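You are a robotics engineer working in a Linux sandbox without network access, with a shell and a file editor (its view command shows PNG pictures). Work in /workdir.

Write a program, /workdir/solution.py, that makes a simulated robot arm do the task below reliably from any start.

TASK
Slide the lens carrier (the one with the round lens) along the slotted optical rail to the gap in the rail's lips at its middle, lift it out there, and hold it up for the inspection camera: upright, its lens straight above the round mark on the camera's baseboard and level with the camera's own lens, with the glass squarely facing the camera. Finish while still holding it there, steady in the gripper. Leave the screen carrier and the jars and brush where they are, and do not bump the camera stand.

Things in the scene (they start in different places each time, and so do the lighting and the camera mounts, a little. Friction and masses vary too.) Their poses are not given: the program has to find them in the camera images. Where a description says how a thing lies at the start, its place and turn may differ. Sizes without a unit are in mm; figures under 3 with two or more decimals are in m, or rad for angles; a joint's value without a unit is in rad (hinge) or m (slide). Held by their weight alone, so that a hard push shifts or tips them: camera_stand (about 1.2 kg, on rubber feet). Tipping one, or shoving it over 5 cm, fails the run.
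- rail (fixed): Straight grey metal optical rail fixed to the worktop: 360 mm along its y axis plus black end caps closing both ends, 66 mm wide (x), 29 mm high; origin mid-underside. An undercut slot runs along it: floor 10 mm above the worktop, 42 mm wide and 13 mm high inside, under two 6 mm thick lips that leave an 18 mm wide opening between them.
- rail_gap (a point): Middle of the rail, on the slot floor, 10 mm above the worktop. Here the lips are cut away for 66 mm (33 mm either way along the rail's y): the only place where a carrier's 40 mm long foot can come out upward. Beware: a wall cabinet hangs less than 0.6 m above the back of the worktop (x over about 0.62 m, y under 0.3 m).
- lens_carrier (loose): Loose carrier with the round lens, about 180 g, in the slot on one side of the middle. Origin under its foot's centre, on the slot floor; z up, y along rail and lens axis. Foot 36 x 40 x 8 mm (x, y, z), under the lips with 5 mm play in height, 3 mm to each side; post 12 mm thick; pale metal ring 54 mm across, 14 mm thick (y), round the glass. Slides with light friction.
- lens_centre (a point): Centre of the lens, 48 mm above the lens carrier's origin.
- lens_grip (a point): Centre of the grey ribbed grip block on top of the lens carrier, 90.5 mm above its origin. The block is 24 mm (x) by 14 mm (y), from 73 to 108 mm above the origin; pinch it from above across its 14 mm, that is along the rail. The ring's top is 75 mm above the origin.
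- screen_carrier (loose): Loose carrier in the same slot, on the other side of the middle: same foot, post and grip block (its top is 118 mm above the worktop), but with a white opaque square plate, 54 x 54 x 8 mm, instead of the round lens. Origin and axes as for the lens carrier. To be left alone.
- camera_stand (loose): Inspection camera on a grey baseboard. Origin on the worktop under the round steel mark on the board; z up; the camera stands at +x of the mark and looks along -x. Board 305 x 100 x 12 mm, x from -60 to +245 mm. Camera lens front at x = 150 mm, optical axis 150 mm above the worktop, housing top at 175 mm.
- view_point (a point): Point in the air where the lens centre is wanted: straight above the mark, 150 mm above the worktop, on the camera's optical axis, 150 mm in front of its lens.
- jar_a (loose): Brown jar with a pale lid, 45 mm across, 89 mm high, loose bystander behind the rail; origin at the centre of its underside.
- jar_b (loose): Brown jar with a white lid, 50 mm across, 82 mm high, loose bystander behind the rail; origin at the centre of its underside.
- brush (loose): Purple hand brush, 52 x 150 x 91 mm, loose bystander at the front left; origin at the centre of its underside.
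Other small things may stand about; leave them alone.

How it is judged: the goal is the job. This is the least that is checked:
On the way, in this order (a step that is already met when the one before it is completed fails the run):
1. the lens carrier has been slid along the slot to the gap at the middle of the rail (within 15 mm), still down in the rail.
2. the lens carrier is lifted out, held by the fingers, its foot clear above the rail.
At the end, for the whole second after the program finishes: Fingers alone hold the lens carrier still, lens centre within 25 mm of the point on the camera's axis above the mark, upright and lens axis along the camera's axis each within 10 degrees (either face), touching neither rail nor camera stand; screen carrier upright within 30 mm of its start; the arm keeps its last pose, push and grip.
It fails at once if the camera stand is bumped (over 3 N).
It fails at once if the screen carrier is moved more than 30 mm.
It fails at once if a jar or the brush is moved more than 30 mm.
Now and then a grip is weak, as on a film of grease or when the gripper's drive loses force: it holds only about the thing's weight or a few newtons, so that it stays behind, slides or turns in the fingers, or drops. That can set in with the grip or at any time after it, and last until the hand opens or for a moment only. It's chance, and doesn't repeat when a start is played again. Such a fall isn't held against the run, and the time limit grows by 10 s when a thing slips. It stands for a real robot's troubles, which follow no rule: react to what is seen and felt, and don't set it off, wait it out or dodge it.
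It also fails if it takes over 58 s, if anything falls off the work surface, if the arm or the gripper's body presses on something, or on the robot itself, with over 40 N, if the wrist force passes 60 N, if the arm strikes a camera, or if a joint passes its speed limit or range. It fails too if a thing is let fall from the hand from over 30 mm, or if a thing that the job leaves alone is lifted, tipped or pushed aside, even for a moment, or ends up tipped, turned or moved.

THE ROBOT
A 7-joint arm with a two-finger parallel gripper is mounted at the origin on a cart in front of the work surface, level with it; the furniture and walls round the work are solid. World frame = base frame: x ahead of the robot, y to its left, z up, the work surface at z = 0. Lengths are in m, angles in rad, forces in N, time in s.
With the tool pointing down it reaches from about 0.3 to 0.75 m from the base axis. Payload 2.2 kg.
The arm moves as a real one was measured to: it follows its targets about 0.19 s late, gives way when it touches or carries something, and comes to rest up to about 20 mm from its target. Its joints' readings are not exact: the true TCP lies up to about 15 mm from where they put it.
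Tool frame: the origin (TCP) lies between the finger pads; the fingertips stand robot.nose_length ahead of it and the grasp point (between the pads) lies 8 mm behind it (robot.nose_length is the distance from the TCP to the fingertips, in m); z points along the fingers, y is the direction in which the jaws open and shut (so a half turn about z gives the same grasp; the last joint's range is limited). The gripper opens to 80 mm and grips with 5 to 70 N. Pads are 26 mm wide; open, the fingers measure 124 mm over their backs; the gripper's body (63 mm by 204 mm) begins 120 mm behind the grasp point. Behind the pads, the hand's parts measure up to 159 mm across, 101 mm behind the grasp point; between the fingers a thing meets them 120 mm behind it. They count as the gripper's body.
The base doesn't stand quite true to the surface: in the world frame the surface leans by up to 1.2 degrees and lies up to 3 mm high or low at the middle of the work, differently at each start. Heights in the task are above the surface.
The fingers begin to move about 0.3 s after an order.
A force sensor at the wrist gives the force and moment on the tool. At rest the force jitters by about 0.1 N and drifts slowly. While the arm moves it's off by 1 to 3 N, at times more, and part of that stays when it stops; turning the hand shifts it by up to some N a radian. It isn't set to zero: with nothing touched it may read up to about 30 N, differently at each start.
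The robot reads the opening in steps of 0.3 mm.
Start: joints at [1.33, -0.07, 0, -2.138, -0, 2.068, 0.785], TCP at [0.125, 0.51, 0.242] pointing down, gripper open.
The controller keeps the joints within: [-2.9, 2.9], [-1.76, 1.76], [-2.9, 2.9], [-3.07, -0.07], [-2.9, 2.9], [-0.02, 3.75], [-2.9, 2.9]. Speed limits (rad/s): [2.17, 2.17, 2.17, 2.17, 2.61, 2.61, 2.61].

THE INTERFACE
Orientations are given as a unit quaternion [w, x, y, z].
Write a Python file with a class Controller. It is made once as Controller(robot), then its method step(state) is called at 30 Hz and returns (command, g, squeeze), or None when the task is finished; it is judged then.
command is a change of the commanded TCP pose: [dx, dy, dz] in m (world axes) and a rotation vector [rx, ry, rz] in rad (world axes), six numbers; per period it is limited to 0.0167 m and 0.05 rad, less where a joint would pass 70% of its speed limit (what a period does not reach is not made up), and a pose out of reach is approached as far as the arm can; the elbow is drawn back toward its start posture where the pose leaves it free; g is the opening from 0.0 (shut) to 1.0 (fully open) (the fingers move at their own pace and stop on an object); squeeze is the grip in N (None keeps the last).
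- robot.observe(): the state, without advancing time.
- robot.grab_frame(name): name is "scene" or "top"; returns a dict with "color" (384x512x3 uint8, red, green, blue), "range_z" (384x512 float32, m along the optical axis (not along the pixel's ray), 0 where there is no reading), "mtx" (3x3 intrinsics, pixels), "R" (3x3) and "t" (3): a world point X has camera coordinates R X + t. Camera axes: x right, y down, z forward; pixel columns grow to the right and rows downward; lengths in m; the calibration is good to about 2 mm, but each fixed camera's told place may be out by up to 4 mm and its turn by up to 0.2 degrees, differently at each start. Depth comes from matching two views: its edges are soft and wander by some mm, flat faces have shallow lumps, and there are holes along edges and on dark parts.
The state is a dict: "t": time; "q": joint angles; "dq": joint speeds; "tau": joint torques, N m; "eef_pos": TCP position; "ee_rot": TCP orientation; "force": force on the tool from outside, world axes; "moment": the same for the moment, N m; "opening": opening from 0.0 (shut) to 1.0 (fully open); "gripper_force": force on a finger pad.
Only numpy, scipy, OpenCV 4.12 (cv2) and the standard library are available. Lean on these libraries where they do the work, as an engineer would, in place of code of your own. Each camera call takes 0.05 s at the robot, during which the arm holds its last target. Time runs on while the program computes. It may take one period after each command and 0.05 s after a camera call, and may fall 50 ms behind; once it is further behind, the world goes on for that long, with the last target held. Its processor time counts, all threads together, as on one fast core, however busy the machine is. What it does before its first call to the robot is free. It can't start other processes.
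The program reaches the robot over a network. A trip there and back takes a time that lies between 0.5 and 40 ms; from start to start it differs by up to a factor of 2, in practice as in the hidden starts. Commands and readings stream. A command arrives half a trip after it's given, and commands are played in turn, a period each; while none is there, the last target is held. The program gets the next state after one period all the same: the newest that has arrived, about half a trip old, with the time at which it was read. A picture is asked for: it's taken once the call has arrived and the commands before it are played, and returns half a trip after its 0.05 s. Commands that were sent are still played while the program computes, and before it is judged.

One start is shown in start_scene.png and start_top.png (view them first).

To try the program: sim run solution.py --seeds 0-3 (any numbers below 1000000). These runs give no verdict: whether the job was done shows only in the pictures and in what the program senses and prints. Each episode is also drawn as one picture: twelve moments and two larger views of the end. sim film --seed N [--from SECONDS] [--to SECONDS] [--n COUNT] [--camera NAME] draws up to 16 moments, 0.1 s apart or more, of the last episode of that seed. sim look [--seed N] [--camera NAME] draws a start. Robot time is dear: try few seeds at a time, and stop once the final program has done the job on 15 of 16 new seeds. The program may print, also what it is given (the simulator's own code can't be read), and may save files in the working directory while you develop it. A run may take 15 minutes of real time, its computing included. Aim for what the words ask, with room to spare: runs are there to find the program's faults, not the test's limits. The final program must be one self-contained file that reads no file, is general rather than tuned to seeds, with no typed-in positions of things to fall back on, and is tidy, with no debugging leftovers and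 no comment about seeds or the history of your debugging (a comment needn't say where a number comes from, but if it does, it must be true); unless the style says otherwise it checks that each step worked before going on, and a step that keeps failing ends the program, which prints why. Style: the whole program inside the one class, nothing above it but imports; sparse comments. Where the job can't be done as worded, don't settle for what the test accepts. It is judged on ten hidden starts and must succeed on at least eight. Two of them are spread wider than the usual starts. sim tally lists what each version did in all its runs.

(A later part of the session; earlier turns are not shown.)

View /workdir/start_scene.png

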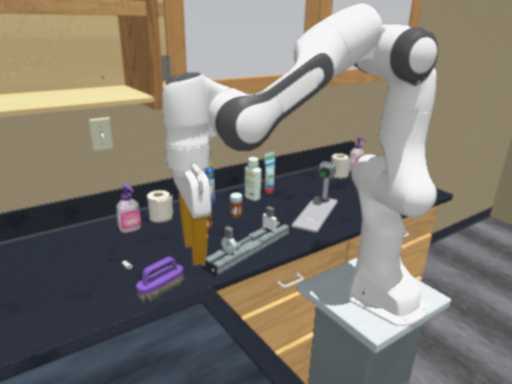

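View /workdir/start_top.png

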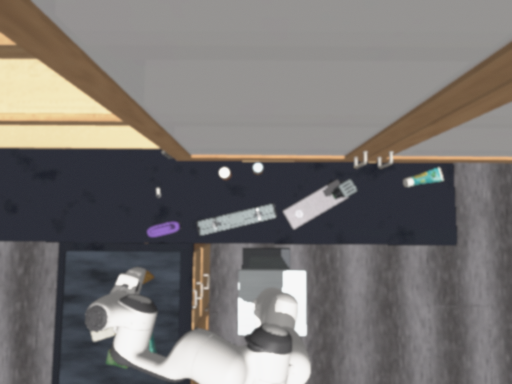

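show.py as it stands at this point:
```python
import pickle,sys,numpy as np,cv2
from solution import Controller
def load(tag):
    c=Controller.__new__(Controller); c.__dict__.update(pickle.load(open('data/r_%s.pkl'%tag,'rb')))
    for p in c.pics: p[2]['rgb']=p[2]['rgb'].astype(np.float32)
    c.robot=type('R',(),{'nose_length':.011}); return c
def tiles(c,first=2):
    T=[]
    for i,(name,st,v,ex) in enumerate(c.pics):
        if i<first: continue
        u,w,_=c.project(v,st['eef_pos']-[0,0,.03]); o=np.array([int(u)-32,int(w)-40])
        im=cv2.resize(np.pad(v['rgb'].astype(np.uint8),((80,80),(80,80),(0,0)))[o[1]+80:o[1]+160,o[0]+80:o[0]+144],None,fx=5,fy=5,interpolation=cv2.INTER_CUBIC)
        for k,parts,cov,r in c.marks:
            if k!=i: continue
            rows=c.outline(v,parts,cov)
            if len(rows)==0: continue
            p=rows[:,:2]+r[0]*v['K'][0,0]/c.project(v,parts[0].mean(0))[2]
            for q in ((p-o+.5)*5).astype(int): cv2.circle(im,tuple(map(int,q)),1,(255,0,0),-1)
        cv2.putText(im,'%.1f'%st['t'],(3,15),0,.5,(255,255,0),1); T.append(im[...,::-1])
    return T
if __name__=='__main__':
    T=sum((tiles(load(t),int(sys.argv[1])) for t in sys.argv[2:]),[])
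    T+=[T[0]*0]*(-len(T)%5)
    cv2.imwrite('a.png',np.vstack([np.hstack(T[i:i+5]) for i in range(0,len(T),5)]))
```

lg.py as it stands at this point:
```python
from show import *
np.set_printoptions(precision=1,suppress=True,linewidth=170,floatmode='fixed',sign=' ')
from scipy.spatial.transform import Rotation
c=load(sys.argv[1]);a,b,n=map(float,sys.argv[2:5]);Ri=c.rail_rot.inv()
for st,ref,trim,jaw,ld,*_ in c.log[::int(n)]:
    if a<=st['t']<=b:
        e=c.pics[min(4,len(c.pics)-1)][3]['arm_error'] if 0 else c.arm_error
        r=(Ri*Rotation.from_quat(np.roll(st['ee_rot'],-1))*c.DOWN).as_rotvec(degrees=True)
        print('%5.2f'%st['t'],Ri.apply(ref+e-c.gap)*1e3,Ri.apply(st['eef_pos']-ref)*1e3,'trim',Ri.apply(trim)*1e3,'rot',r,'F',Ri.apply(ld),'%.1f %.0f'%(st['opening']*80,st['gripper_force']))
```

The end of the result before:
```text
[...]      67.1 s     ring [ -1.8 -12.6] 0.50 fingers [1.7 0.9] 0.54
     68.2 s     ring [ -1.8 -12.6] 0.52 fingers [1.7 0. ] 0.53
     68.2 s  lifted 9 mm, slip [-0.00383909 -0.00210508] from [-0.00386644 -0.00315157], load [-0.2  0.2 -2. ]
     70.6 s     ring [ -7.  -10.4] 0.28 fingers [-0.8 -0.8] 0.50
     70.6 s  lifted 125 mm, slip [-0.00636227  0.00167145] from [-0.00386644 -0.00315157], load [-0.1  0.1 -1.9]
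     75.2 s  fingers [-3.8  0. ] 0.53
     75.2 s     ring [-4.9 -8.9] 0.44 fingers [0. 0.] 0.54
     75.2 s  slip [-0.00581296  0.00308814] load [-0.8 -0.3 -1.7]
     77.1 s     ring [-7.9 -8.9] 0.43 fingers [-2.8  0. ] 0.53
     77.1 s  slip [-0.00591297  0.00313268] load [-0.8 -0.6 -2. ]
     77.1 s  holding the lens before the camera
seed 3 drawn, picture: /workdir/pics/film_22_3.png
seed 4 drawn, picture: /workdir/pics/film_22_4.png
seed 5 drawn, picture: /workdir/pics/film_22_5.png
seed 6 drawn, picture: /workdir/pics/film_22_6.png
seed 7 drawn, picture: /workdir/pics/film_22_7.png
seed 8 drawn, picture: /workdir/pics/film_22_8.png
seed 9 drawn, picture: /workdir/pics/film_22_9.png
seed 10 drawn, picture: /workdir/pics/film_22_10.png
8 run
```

```bash
cd /workdir; cat > sh2.py <<'E'
from show import *
T=[]
for a in sys.argv[1:]:
    tag,ix=a.split(':'); t=tiles(load(tag),0); T+=[t[int(i)] for i in ix.split(',')]
T+=[T[0]*0]*(-len(T)%5)
cv2.imwrite('a.png',np.vstack([np.hstack(T[i:i+5]) for i in range(0,len(T),5)]))
E
python3 sh2.py 7.978:5,6,8,9,10 5.599:5,8,9,15,-1 x-8.980:1 2>/dev/null; python3 sh2.py 7.978:5,6,8,9,10 5.599:5,8,9,15,-1 -8.980:9,10,11 4.727:7,-1 -8.868:5,6,7,8,9; python3 lg.py -8.868 5 20 5
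```

View /workdir/a.png

```text
 5.10 [  5.8 -52.6 165.8] [-3.4 49.4 18.3] trim [ 0.5 -1.1 -1.2] rot [  0.1 -29.4   0.2] F [-1.9  0.2  0.1] 78.4 0
 5.27 [  6.2 -88.9 148.2] [-8.1 57.2 22.3] trim [ 0.7 -1.4 -1.2] rot [  0.1 -25.9  -0.0] F [-2.2  0.1 -0.0] 63.7 0
 5.43 [   6.4 -112.7  136.6] [-9.7 43.4 18.7] trim [ 1.0 -1.9 -1.3] rot [  0.2 -21.8  -0.2] F [-1.6 -1.2 -0.5] 50.8 0
 5.60 [   6.5 -117.0  134.5] [-7.2 17.3  7.0] trim [ 1.9 -3.2 -1.7] rot [ -0.0 -18.2  -0.1] F [-1.9 -1.4 -0.0] 49.9 0
 5.77 [   6.5 -117.0  134.5] [-3.0  0.5 -2.4] trim [ 3.1 -4.4 -1.8] rot [ -0.6 -16.3  -0.0] F [-1.5 -1.9 -0.4] 49.9 0
 5.93 [   6.5 -117.0  134.5] [-0.0 -2.8 -5.9] trim [ 3.4 -3.8 -0.5] rot [ -0.8 -15.6   0.1] F [-1.6 -1.0 -0.6] 49.9 0
 6.10 [   6.5 -117.0  134.5] [ 2.3 -2.0 -4.5] trim [ 3.1 -3.2  1.0] rot [ -0.6 -15.6   0.1] F [-1.7 -0.5 -0.5] 49.9 0
 6.27 [   6.5 -117.0  134.5] [ 5.0 -2.6 -1.6] trim [ 2.0 -2.5  1.7] rot [ -0.5 -15.9   0.1] F [-1.5 -0.7 -0.4] 49.9 0
 6.43 [   6.5 -117.0  134.5] [ 4.0 -2.7 -1.9] trim [ 0.7 -1.8  2.1] rot [ -0.3 -15.8  -0.0] F [-1.6 -0.9 -0.3] 49.9 0
 6.60 [   6.5 -117.0  134.5] [ 1.4 -2.1 -3.6] trim [ 0.1 -1.2  2.8] rot [ -0.0 -15.3  -0.1] F [-1.4 -0.6 -0.3] 49.9 0
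 6.77 [   6.5 -117.0  134.5] [ 0.1 -1.5 -4.8] trim [-0.1 -0.7  4.0] rot [  0.0 -15.2  -0.0] F [-1.7 -0.7 -0.4] 49.9 0
 6.93 [   6.5 -117.0  134.5] [ 0.5 -0.8 -4.4] trim [-0.1 -0.4  5.3] rot [  0.1 -15.2   0.1] F [-1.7 -0.8 -0.3] 49.9 0
 7.26 [   6.4 -117.0  134.0] [ 2.1 -0.4  0.5] trim [-0.4 -0.3  6.0] rot [  0.1 -15.7   0.1] F [-0.0  0.0 -0.0] 49.9 0
 7.42 [   5.9 -117.2  127.9] [ 2.8 -0.4  7.6] trim [-1.0 -0.1  5.8] rot [  0.1 -15.8   0.1] F [ 0.0 -0.0  0.1] 49.9 0
 7.59 [   5.0 -117.6  116.7] [  0.8   1.7  15.1] trim [-1.2 -0.2  5.5] rot [  0.4 -15.7   0.1] F [ 0.2 -0.1  0.4] 49.9 0
 7.76 [   3.9 -118.0  103.3] [-2.5  3.8 19.2] trim [-0.9 -0.5  5.1] rot [  0.6 -15.7   0.1] F [-0.1  0.1  0.4] 49.9 0
 7.92 [   2.9 -118.4   91.4] [-3.6  4.3 18.6] trim [-0.3 -1.0  4.6] rot [  0.6 -15.8   0.0] F [ 0.1  0.1 -0.1] 49.9 0
 8.09 [   2.3 -118.7   84.1] [-3.9  4.5 12.0] trim [ 0.5 -1.6  4.1] rot [  0.6 -15.8   0.1] F [ 0.1 -0.0  0.1] 49.9 0
 8.26 [   2.2 -118.7   82.8] [-3.6  5.1  2.0] trim [ 1.5 -2.8  3.9] rot [  0.4 -15.7   0.3] F [ 0.1 -0.1 -0.1] 49.9 0
 8.43 [   2.2 -118.7   82.8] [-3.0  3.5 -3.0] trim [ 2.3 -3.9  4.4] rot [  0.2 -15.7   0.3] F [-0.1  0.1 -0.4] 49.9 0
 8.59 [   2.2 -118.7   82.8] [-1.9  0.2 -2.2] trim [ 3.0 -4.3  5.1] rot [ -0.1 -16.1  -0.0] F [-0.2  0.2 -0.0] 49.9 0
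 8.76 [   2.2 -118.7   82.8] [-0.3 -2.5 -0.3] trim [ 3.3 -4.0  5.4] rot [ -0.2 -16.4  -0.2] F [-0.0  0.3  0.0] 49.9 0
 8.93 [   2.2 -118.7   82.8] [ 2.4 -3.1  2.0] trim [ 2.9 -3.1  5.1] rot [ -0.2 -16.7  -0.2] F [ 0.3 -0.1  0.1] 49.9 0
 9.09 [   2.2 -118.7   82.8] [ 3.9 -1.0  2.5] trim [ 2.0 -2.6  4.5] rot [ -0.2 -16.7   0.0] F [ 0.0 -0.0 -0.1] 49.9 0
 9.26 [   2.2 -118.7   82.8] [ 4.4  0.9  2.3] trim [ 0.8 -2.7  3.8] rot [ -0.1 -16.7   0.2] F [ 0.1  0.1  0.3] 49.9 0
 9.43 [   2.2 -118.7   82.8] [ 2.6  1.0  1.3] trim [-0.1 -3.0  3.4] rot [  0.1 -16.4   0.1] F [ 0.1  0.1 -0.0] 49.9 0
 9.59 [   2.2 -118.7   82.8] [ 1.0 -0.0  0.4] trim [-0.5 -3.1  3.2] rot [  0.3 -16.2  -0.1] F [-0.1 -0.1  0.1] 49.9 0
 9.76 [   2.2 -118.7   82.8] [ 0.4 -0.2 -0.1] trim [-0.6 -3.0  3.1] rot [  0.3 -16.1  -0.1] F [ 0.0  0.0  0.0] 49.9 0
 9.93 [   2.2 -118.7   82.8] [ 0.3  0.0 -0.3] trim [-0.6 -3.0  3.1] rot [  0.3 -16.1   0.1] F [ 0.1  0.1  0.1] 49.9 0
10.09 [   2.2 -118.7   82.8] [ 0.3  0.1 -0.4] trim [-0.6 -3.0  3.1] rot [  0.3 -16.1   0.1] F [ 0.1  0.1  0.0] 48.4 0
10.26 [   2.2 -118.7   82.8] [ 0.3  0.1 -0.4] trim [-0.6 -3.0  3.1] rot [  0.3 -16.1   0.2] F [ 0.1  0.1  0.0] 33.7 0
10.43 [   2.2 -118.7   82.8] [ 0.1 -0.4 -0.5] trim [-0.6 -3.0  3.1] rot [  0.3 -16.0   0.2] F [ 0.3 -0.1 -0.0] 17.1 0
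10.59 [   2.2 -118.7   82.8] [-0.1 -0.9 -0.5] trim [-0.6 -3.0  3.1] rot [  0.3 -16.0   0.2] F [ 0.2 -0.3  2.3] 11.6 50
10.76 [   2.2 -117.8   82.8] [-0.1 -1.9 -0.5] trim [-0.6 -2.8  3.2] rot [  0.3 -16.0   0.2] F [-0.1 -0.2  3.3] 11.6 50
10.93 [   2.2 -113.8   82.9] [-0.0 -5.7 -0.6] trim [-0.6 -2.6  3.3] rot [  0.3 -16.0   0.4] F [-0.2 -0.3  3.7] 11.6 50
11.09 [   2.2 -107.1   82.9] [  0.7 -10.4  -0.6] trim [-0.6 -2.1  3.5] rot [  0.2 -15.9   0.5] F [-0.3 -0.9  2.2] 11.6 50
11.26 [  2.2 -97.9  83.0] [  3.1 -13.0  -0.6] trim [-1.0 -1.6  3.5] rot [  0.2 -15.9   0.6] F [-0.0 -0.5  0.2] 11.6 50
11.43 [  2.2 -86.8  83.1] [  3.5 -17.6  -0.7] trim [-1.6 -1.1  3.6] rot [  0.1 -15.9   0.5] F [-0.8 -1.1  0.7] 11.6 50
11.59 [  2.2 -74.2  83.2] [  3.4 -20.4  -0.8] trim [-2.0 -0.3  3.7] rot [  0.0 -15.9   0.3] F [-0.3 -0.9  0.1] 11.6 50
11.76 [  2.2 -60.9  83.3] [  3.3 -21.3  -1.0] trim [-2.5  0.4  3.8] rot [  0.0 -15.9   0.3] F [-0.2 -0.5 -0.8] 11.6 50
11.93 [  2.2 -47.5  83.4] [  2.9 -20.3  -1.1] trim [-2.9  0.9  3.9] rot [  0.0 -15.9   0.2] F [ 0.0 -0.3 -0.4] 11.6 50
12.09 [  2.2 -34.7  83.5] [  2.3 -18.3  -1.2] trim [-3.2  1.4  4.1] rot [  0.1 -15.9   0.2] F [ 0.2 -0.4 -0.4] 11.6 50
12.26 [  2.1 -23.2  83.6] [  1.5 -15.7  -1.3] trim [-3.4  1.7  4.2] rot [  0.1 -15.8   0.2] F [ 0.1 -0.3 -1.0] 11.6 50
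12.43 [  2.1 -13.6  83.7] [  0.8 -12.6  -1.3] trim [-3.6  1.9  4.4] rot [  0.1 -15.8   0.2] F [ 0.2  0.0 -0.7] 11.6 50
12.59 [ 2.1 -6.4 83.7] [ 0.1 -8.9 -1.4] trim [-3.6  1.9  4.6] rot [  0.1 -15.8   0.1] F [ 0.2 -0.1 -1.0] 11.6 50
12.76 [ 2.1 -1.9 83.8] [-0.5 -4.8 -1.4] trim [-3.6  1.8  4.9] rot [  0.1 -15.8   0.1] F [ 0.2 -0.0 -1.3] 11.6 50
12.93 [ 2.1 -0.3 83.8] [-1.0 -0.5 -1.4] trim [-3.4  1.4  5.3] rot [  0.1 -15.8   0.1] F [ 0.1 -0.0 -1.5] 11.6 50
13.09 [ 2.1 -0.3 83.8] [-1.0  2.2 -1.4] trim [-3.1  0.9  5.6] rot [  0.1 -15.8   0.0] F [ 0.3  0.0 -1.6] 11.6 50
13.26 [ 2.1 -0.3 83.8] [-0.9  2.4 -1.4] trim [-2.8  0.2  6.0] rot [  0.1 -15.9  -0.0] F [ 0.2 -0.1 -1.8] 11.6 50
13.43 [ 2.1 -0.3 83.8] [-0.8  2.4 -1.2] trim [-2.6 -0.4  6.3] rot [  0.1 -15.9  -0.0] F [-0.0 -0.1 -2.0] 11.6 50
13.59 [ 2.1 -0.3 83.8] [-0.5  1.6 -0.6] trim [-2.4 -1.0  6.6] rot [  0.1 -16.0  -0.1] F [ 0.0  0.1 -2.1] 11.6 50
13.76 [ 2.1 -0.3 83.8] [-0.4 -0.4  0.1] trim [-2.3 -1.1  6.6] rot [  0.0 -16.1  -0.3] F [ 0.1  0.1 -2.2] 11.6 50
13.93 [ 2.1 -0.3 83.8] [-0.4 -2.0  0.6] trim [-2.2 -0.7  6.5] rot [ -0.1 -16.1  -0.4] F [ 0.0 -0.1 -2.1] 11.6 50
14.09 [ 2.1 -0.3 83.8] [-0.5 -2.0  0.6] trim [-2.1 -0.2  6.3] rot [ -0.1 -16.1  -0.3] F [ 0.1 -0.0 -2.1] 11.6 50
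14.26 [ 2.1 -0.3 83.8] [-0.3 -0.9  0.6] trim [-2.0  0.2  6.2] rot [ -0.1 -16.1  -0.2] F [ 0.1 -0.0 -2.2] 11.6 50
14.43 [ 2.1 -0.3 83.8] [-0.1  1.1  0.6] trim [-1.9  0.1  6.0] rot [ -0.0 -16.1   0.0] F [ 0.3 -0.0 -2.2] 11.6 50
14.75 [ 2.1 -7.7 83.8] [ 0.0  8.9  0.6] trim [-1.9 -0.3  5.9] rot [ -0.0 -16.1   0.1] F [ 0.1 -0.1 -2.0] 11.6 50
14.92 [ 2.1 -8.2 83.8] [-0.9  2.6  0.6] trim [-1.8 -0.5  5.8] rot [ -0.1 -16.1  -0.7] F [ 0.3  0.6 -1.7] 11.6 50
15.08 [ 2.1 -8.2 83.8] [-1.3 -3.7  0.9] trim [-1.5  0.1  5.6] rot [ -0.2 -16.1  -1.2] F [ 1.4  0.1 -2.0] 11.6 50
15.25 [ 2.1 -8.2 83.8] [-1.3 -3.9  0.9] trim [-1.1  1.1  5.3] rot [ -0.3 -16.1  -1.0] F [ 1.5  0.5 -1.9] 11.6 50
15.42 [ 2.1 -8.2 83.8] [-1.2 -3.3  0.9] trim [-0.8  2.1  5.1] rot [ -0.3 -16.1  -0.6] F [ 0.6  0.1 -2.1] 11.6 50
15.58 [ 2.1 -8.2 83.8] [-0.9 -0.8  0.9] trim [-0.5  2.6  4.8] rot [ -0.3 -16.1  -0.1] F [ 0.1  0.1 -2.0] 11.6 50
15.75 [ 2.1 -8.2 83.8] [-0.8  1.5  0.4] trim [-0.3  2.4  4.6] rot [ -0.3 -16.1   0.3] F [ 0.2  0.2 -1.8] 11.6 50
15.92 [ 2.1 -8.2 83.8] [-1.0  2.0 -0.3] trim [-0.0  1.9  4.6] rot [ -0.2 -16.0   0.3] F [ 0.3  0.2 -1.8] 11.6 50
16.08 [ 2.1 -8.2 83.8] [-1.3  2.1 -0.8] trim [ 0.3  1.4  4.8] rot [ -0.1 -16.0   0.2] F [ 0.5  0.1 -1.9] 11.6 50
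16.25 [ 2.1 -8.2 83.8] [-1.4  1.9 -0.8] trim [ 0.7  0.8  5.1] rot [ -0.1 -16.0   0.1] F [ 0.8  0.2 -1.8] 11.6 50
16.57 [ 2.1 -2.1 83.8] [-1.4 -5.6 -0.7] trim [ 1.0  0.5  5.3] rot [ -0.0 -16.0  -0.2] F [ 1.1  0.3 -1.9] 11.6 50
16.74 [ 2.1 -0.0 83.8] [-1.2 -5.7 -0.8] trim [ 1.3  0.6  5.4] rot [  0.0 -16.0   0.1] F [ 0.7 -0.5 -2.0] 11.6 50
16.91 [ 2.1 -0.0 83.8] [-0.9  0.7 -1.1] trim [ 1.6  0.9  5.7] rot [  0.1 -15.9   0.7] F [ 0.0  0.1 -2.0] 11.6 50
17.07 [ 2.1 -0.0 83.8] [-0.7  2.3 -1.1] trim [ 1.8  0.4  6.0] rot [  0.2 -15.9   0.9] F [ 0.1  0.1 -2.1] 11.6 50
17.24 [ 2.1 -0.0 83.8] [-0.7  2.4 -1.1] trim [ 2.0 -0.3  6.2] rot [  0.2 -15.9   0.9] F [ 0.1 -0.1 -2.0] 11.6 50
17.41 [ 2.1 -0.0 83.8] [-0.7  2.3 -1.1] trim [ 2.2 -0.9  6.5] rot [  0.2 -15.9   0.7] F [ 0.1 -0.1 -2.0] 11.6 50
17.57 [ 2.1 -0.0 83.8] [-0.7  2.3 -1.1] trim [ 2.3 -1.5  6.8] rot [  0.2 -15.9   0.3] F [ 0.1 -0.1 -1.9] 11.6 50
17.74 [ 2.1 -0.0 83.8] [-0.5  1.3 -0.8] trim [ 2.5 -2.0  7.1] rot [  0.3 -15.9   0.0] F [ 0.1  0.0 -1.8] 11.6 50
17.91 [ 2.1 -0.0 83.8] [ 0.2 -0.2 -0.1] trim [ 2.5 -2.1  7.2] rot [  0.2 -16.0  -0.2] F [-0.0  0.1 -1.8] 11.6 50
18.07 [ 2.1 -0.0 83.8] [ 0.7 -0.8  0.4] trim [ 2.4 -1.9  7.1] rot [  0.2 -16.1  -0.3] F [ 0.1  0.1 -1.7] 11.6 50
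18.40 [ 2.1 -8.1 83.8] [ 0.7  7.3  0.4] trim [ 2.2 -1.7  7.0] rot [  0.2 -16.1  -0.3] F [ 0.1  0.2 -1.7] 11.6 50
18.57 [ 2.1 -8.7 83.8] [ 0.4  3.9  0.5] trim [ 2.1 -1.8  6.9] rot [  0.2 -16.1  -0.8] F [ 0.0  0.7 -1.8] 11.6 50
18.73 [ 2.1 -8.7 83.8] [-0.3 -1.2  0.5] trim [ 2.1 -1.9  6.8] rot [  0.1 -16.1  -1.3] F [ 0.1 -0.2 -2.1] 11.6 50
18.90 [ 2.1 -8.7 83.8] [-0.4 -1.6  0.5] trim [ 2.2 -1.4  6.6] rot [  0.1 -16.1  -1.2] F [ 0.1  0.2 -1.9] 11.6 50
19.07 [ 2.1 -8.7 83.8] [-0.4 -1.6  0.5] trim [ 2.3 -1.0  6.5] rot [  0.0 -16.1  -0.9] F [ 0.1  0.3 -1.9] 11.6 50
19.23 [ 2.1 -8.7 83.8] [-0.4 -1.6  0.5] trim [ 2.4 -0.6  6.4] rot [ -0.0 -16.1  -0.6] F [-0.0  0.1 -1.9] 11.6 50
19.40 [ 2.1 -8.7 83.8] [-0.7 -1.5  0.2] trim [ 2.6 -0.2  6.3] rot [ -0.1 -16.0  -0.3] F [ 0.3  0.1 -1.9] 11.6 50
19.57 [ 2.1 -8.7 83.8] [-1.0 -1.5 -0.1] trim [ 2.8  0.2  6.3] rot [ -0.1 -15.9  -0.1] F [ 0.2  0.1 -1.9] 11.6 50
19.73 [ 2.1 -8.7 83.8] [-1.0 -0.8 -0.2] trim [ 3.1  0.6  6.3] rot [ -0.1 -15.9   0.1] F [ 0.1  0.1 -1.9] 11.6 50
19.90 [ 2.1 -8.7 83.8] [-0.8  0.3 -0.2] trim [ 3.3  0.6  6.4] rot [ -0.1 -15.9   0.2] F [ 0.2  0.1 -1.9] 11.6 50
Traceback (most recent call last):
  File "/workdir/sh2.py", line 4, in <module>
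    tag,ix=a.split(':'); t=tiles(load(tag),0); T+=[t[int(i)] for i in ix.split(',')]
                                 ~~~~^^^^^
  File "/workdir/show.py", line 4, in load
    c=Controller.__new__(Controller); c.__dict__.update(pickle.load(open('data/r_%s.pkl'%tag,'rb')))
                                                                    ~~~~^^^^^^^^^^^^^^^^^^^^^^^^^^
FileNotFoundError: [Errno 2] No such file or directory: 'data/r_7.978.pkl'
```

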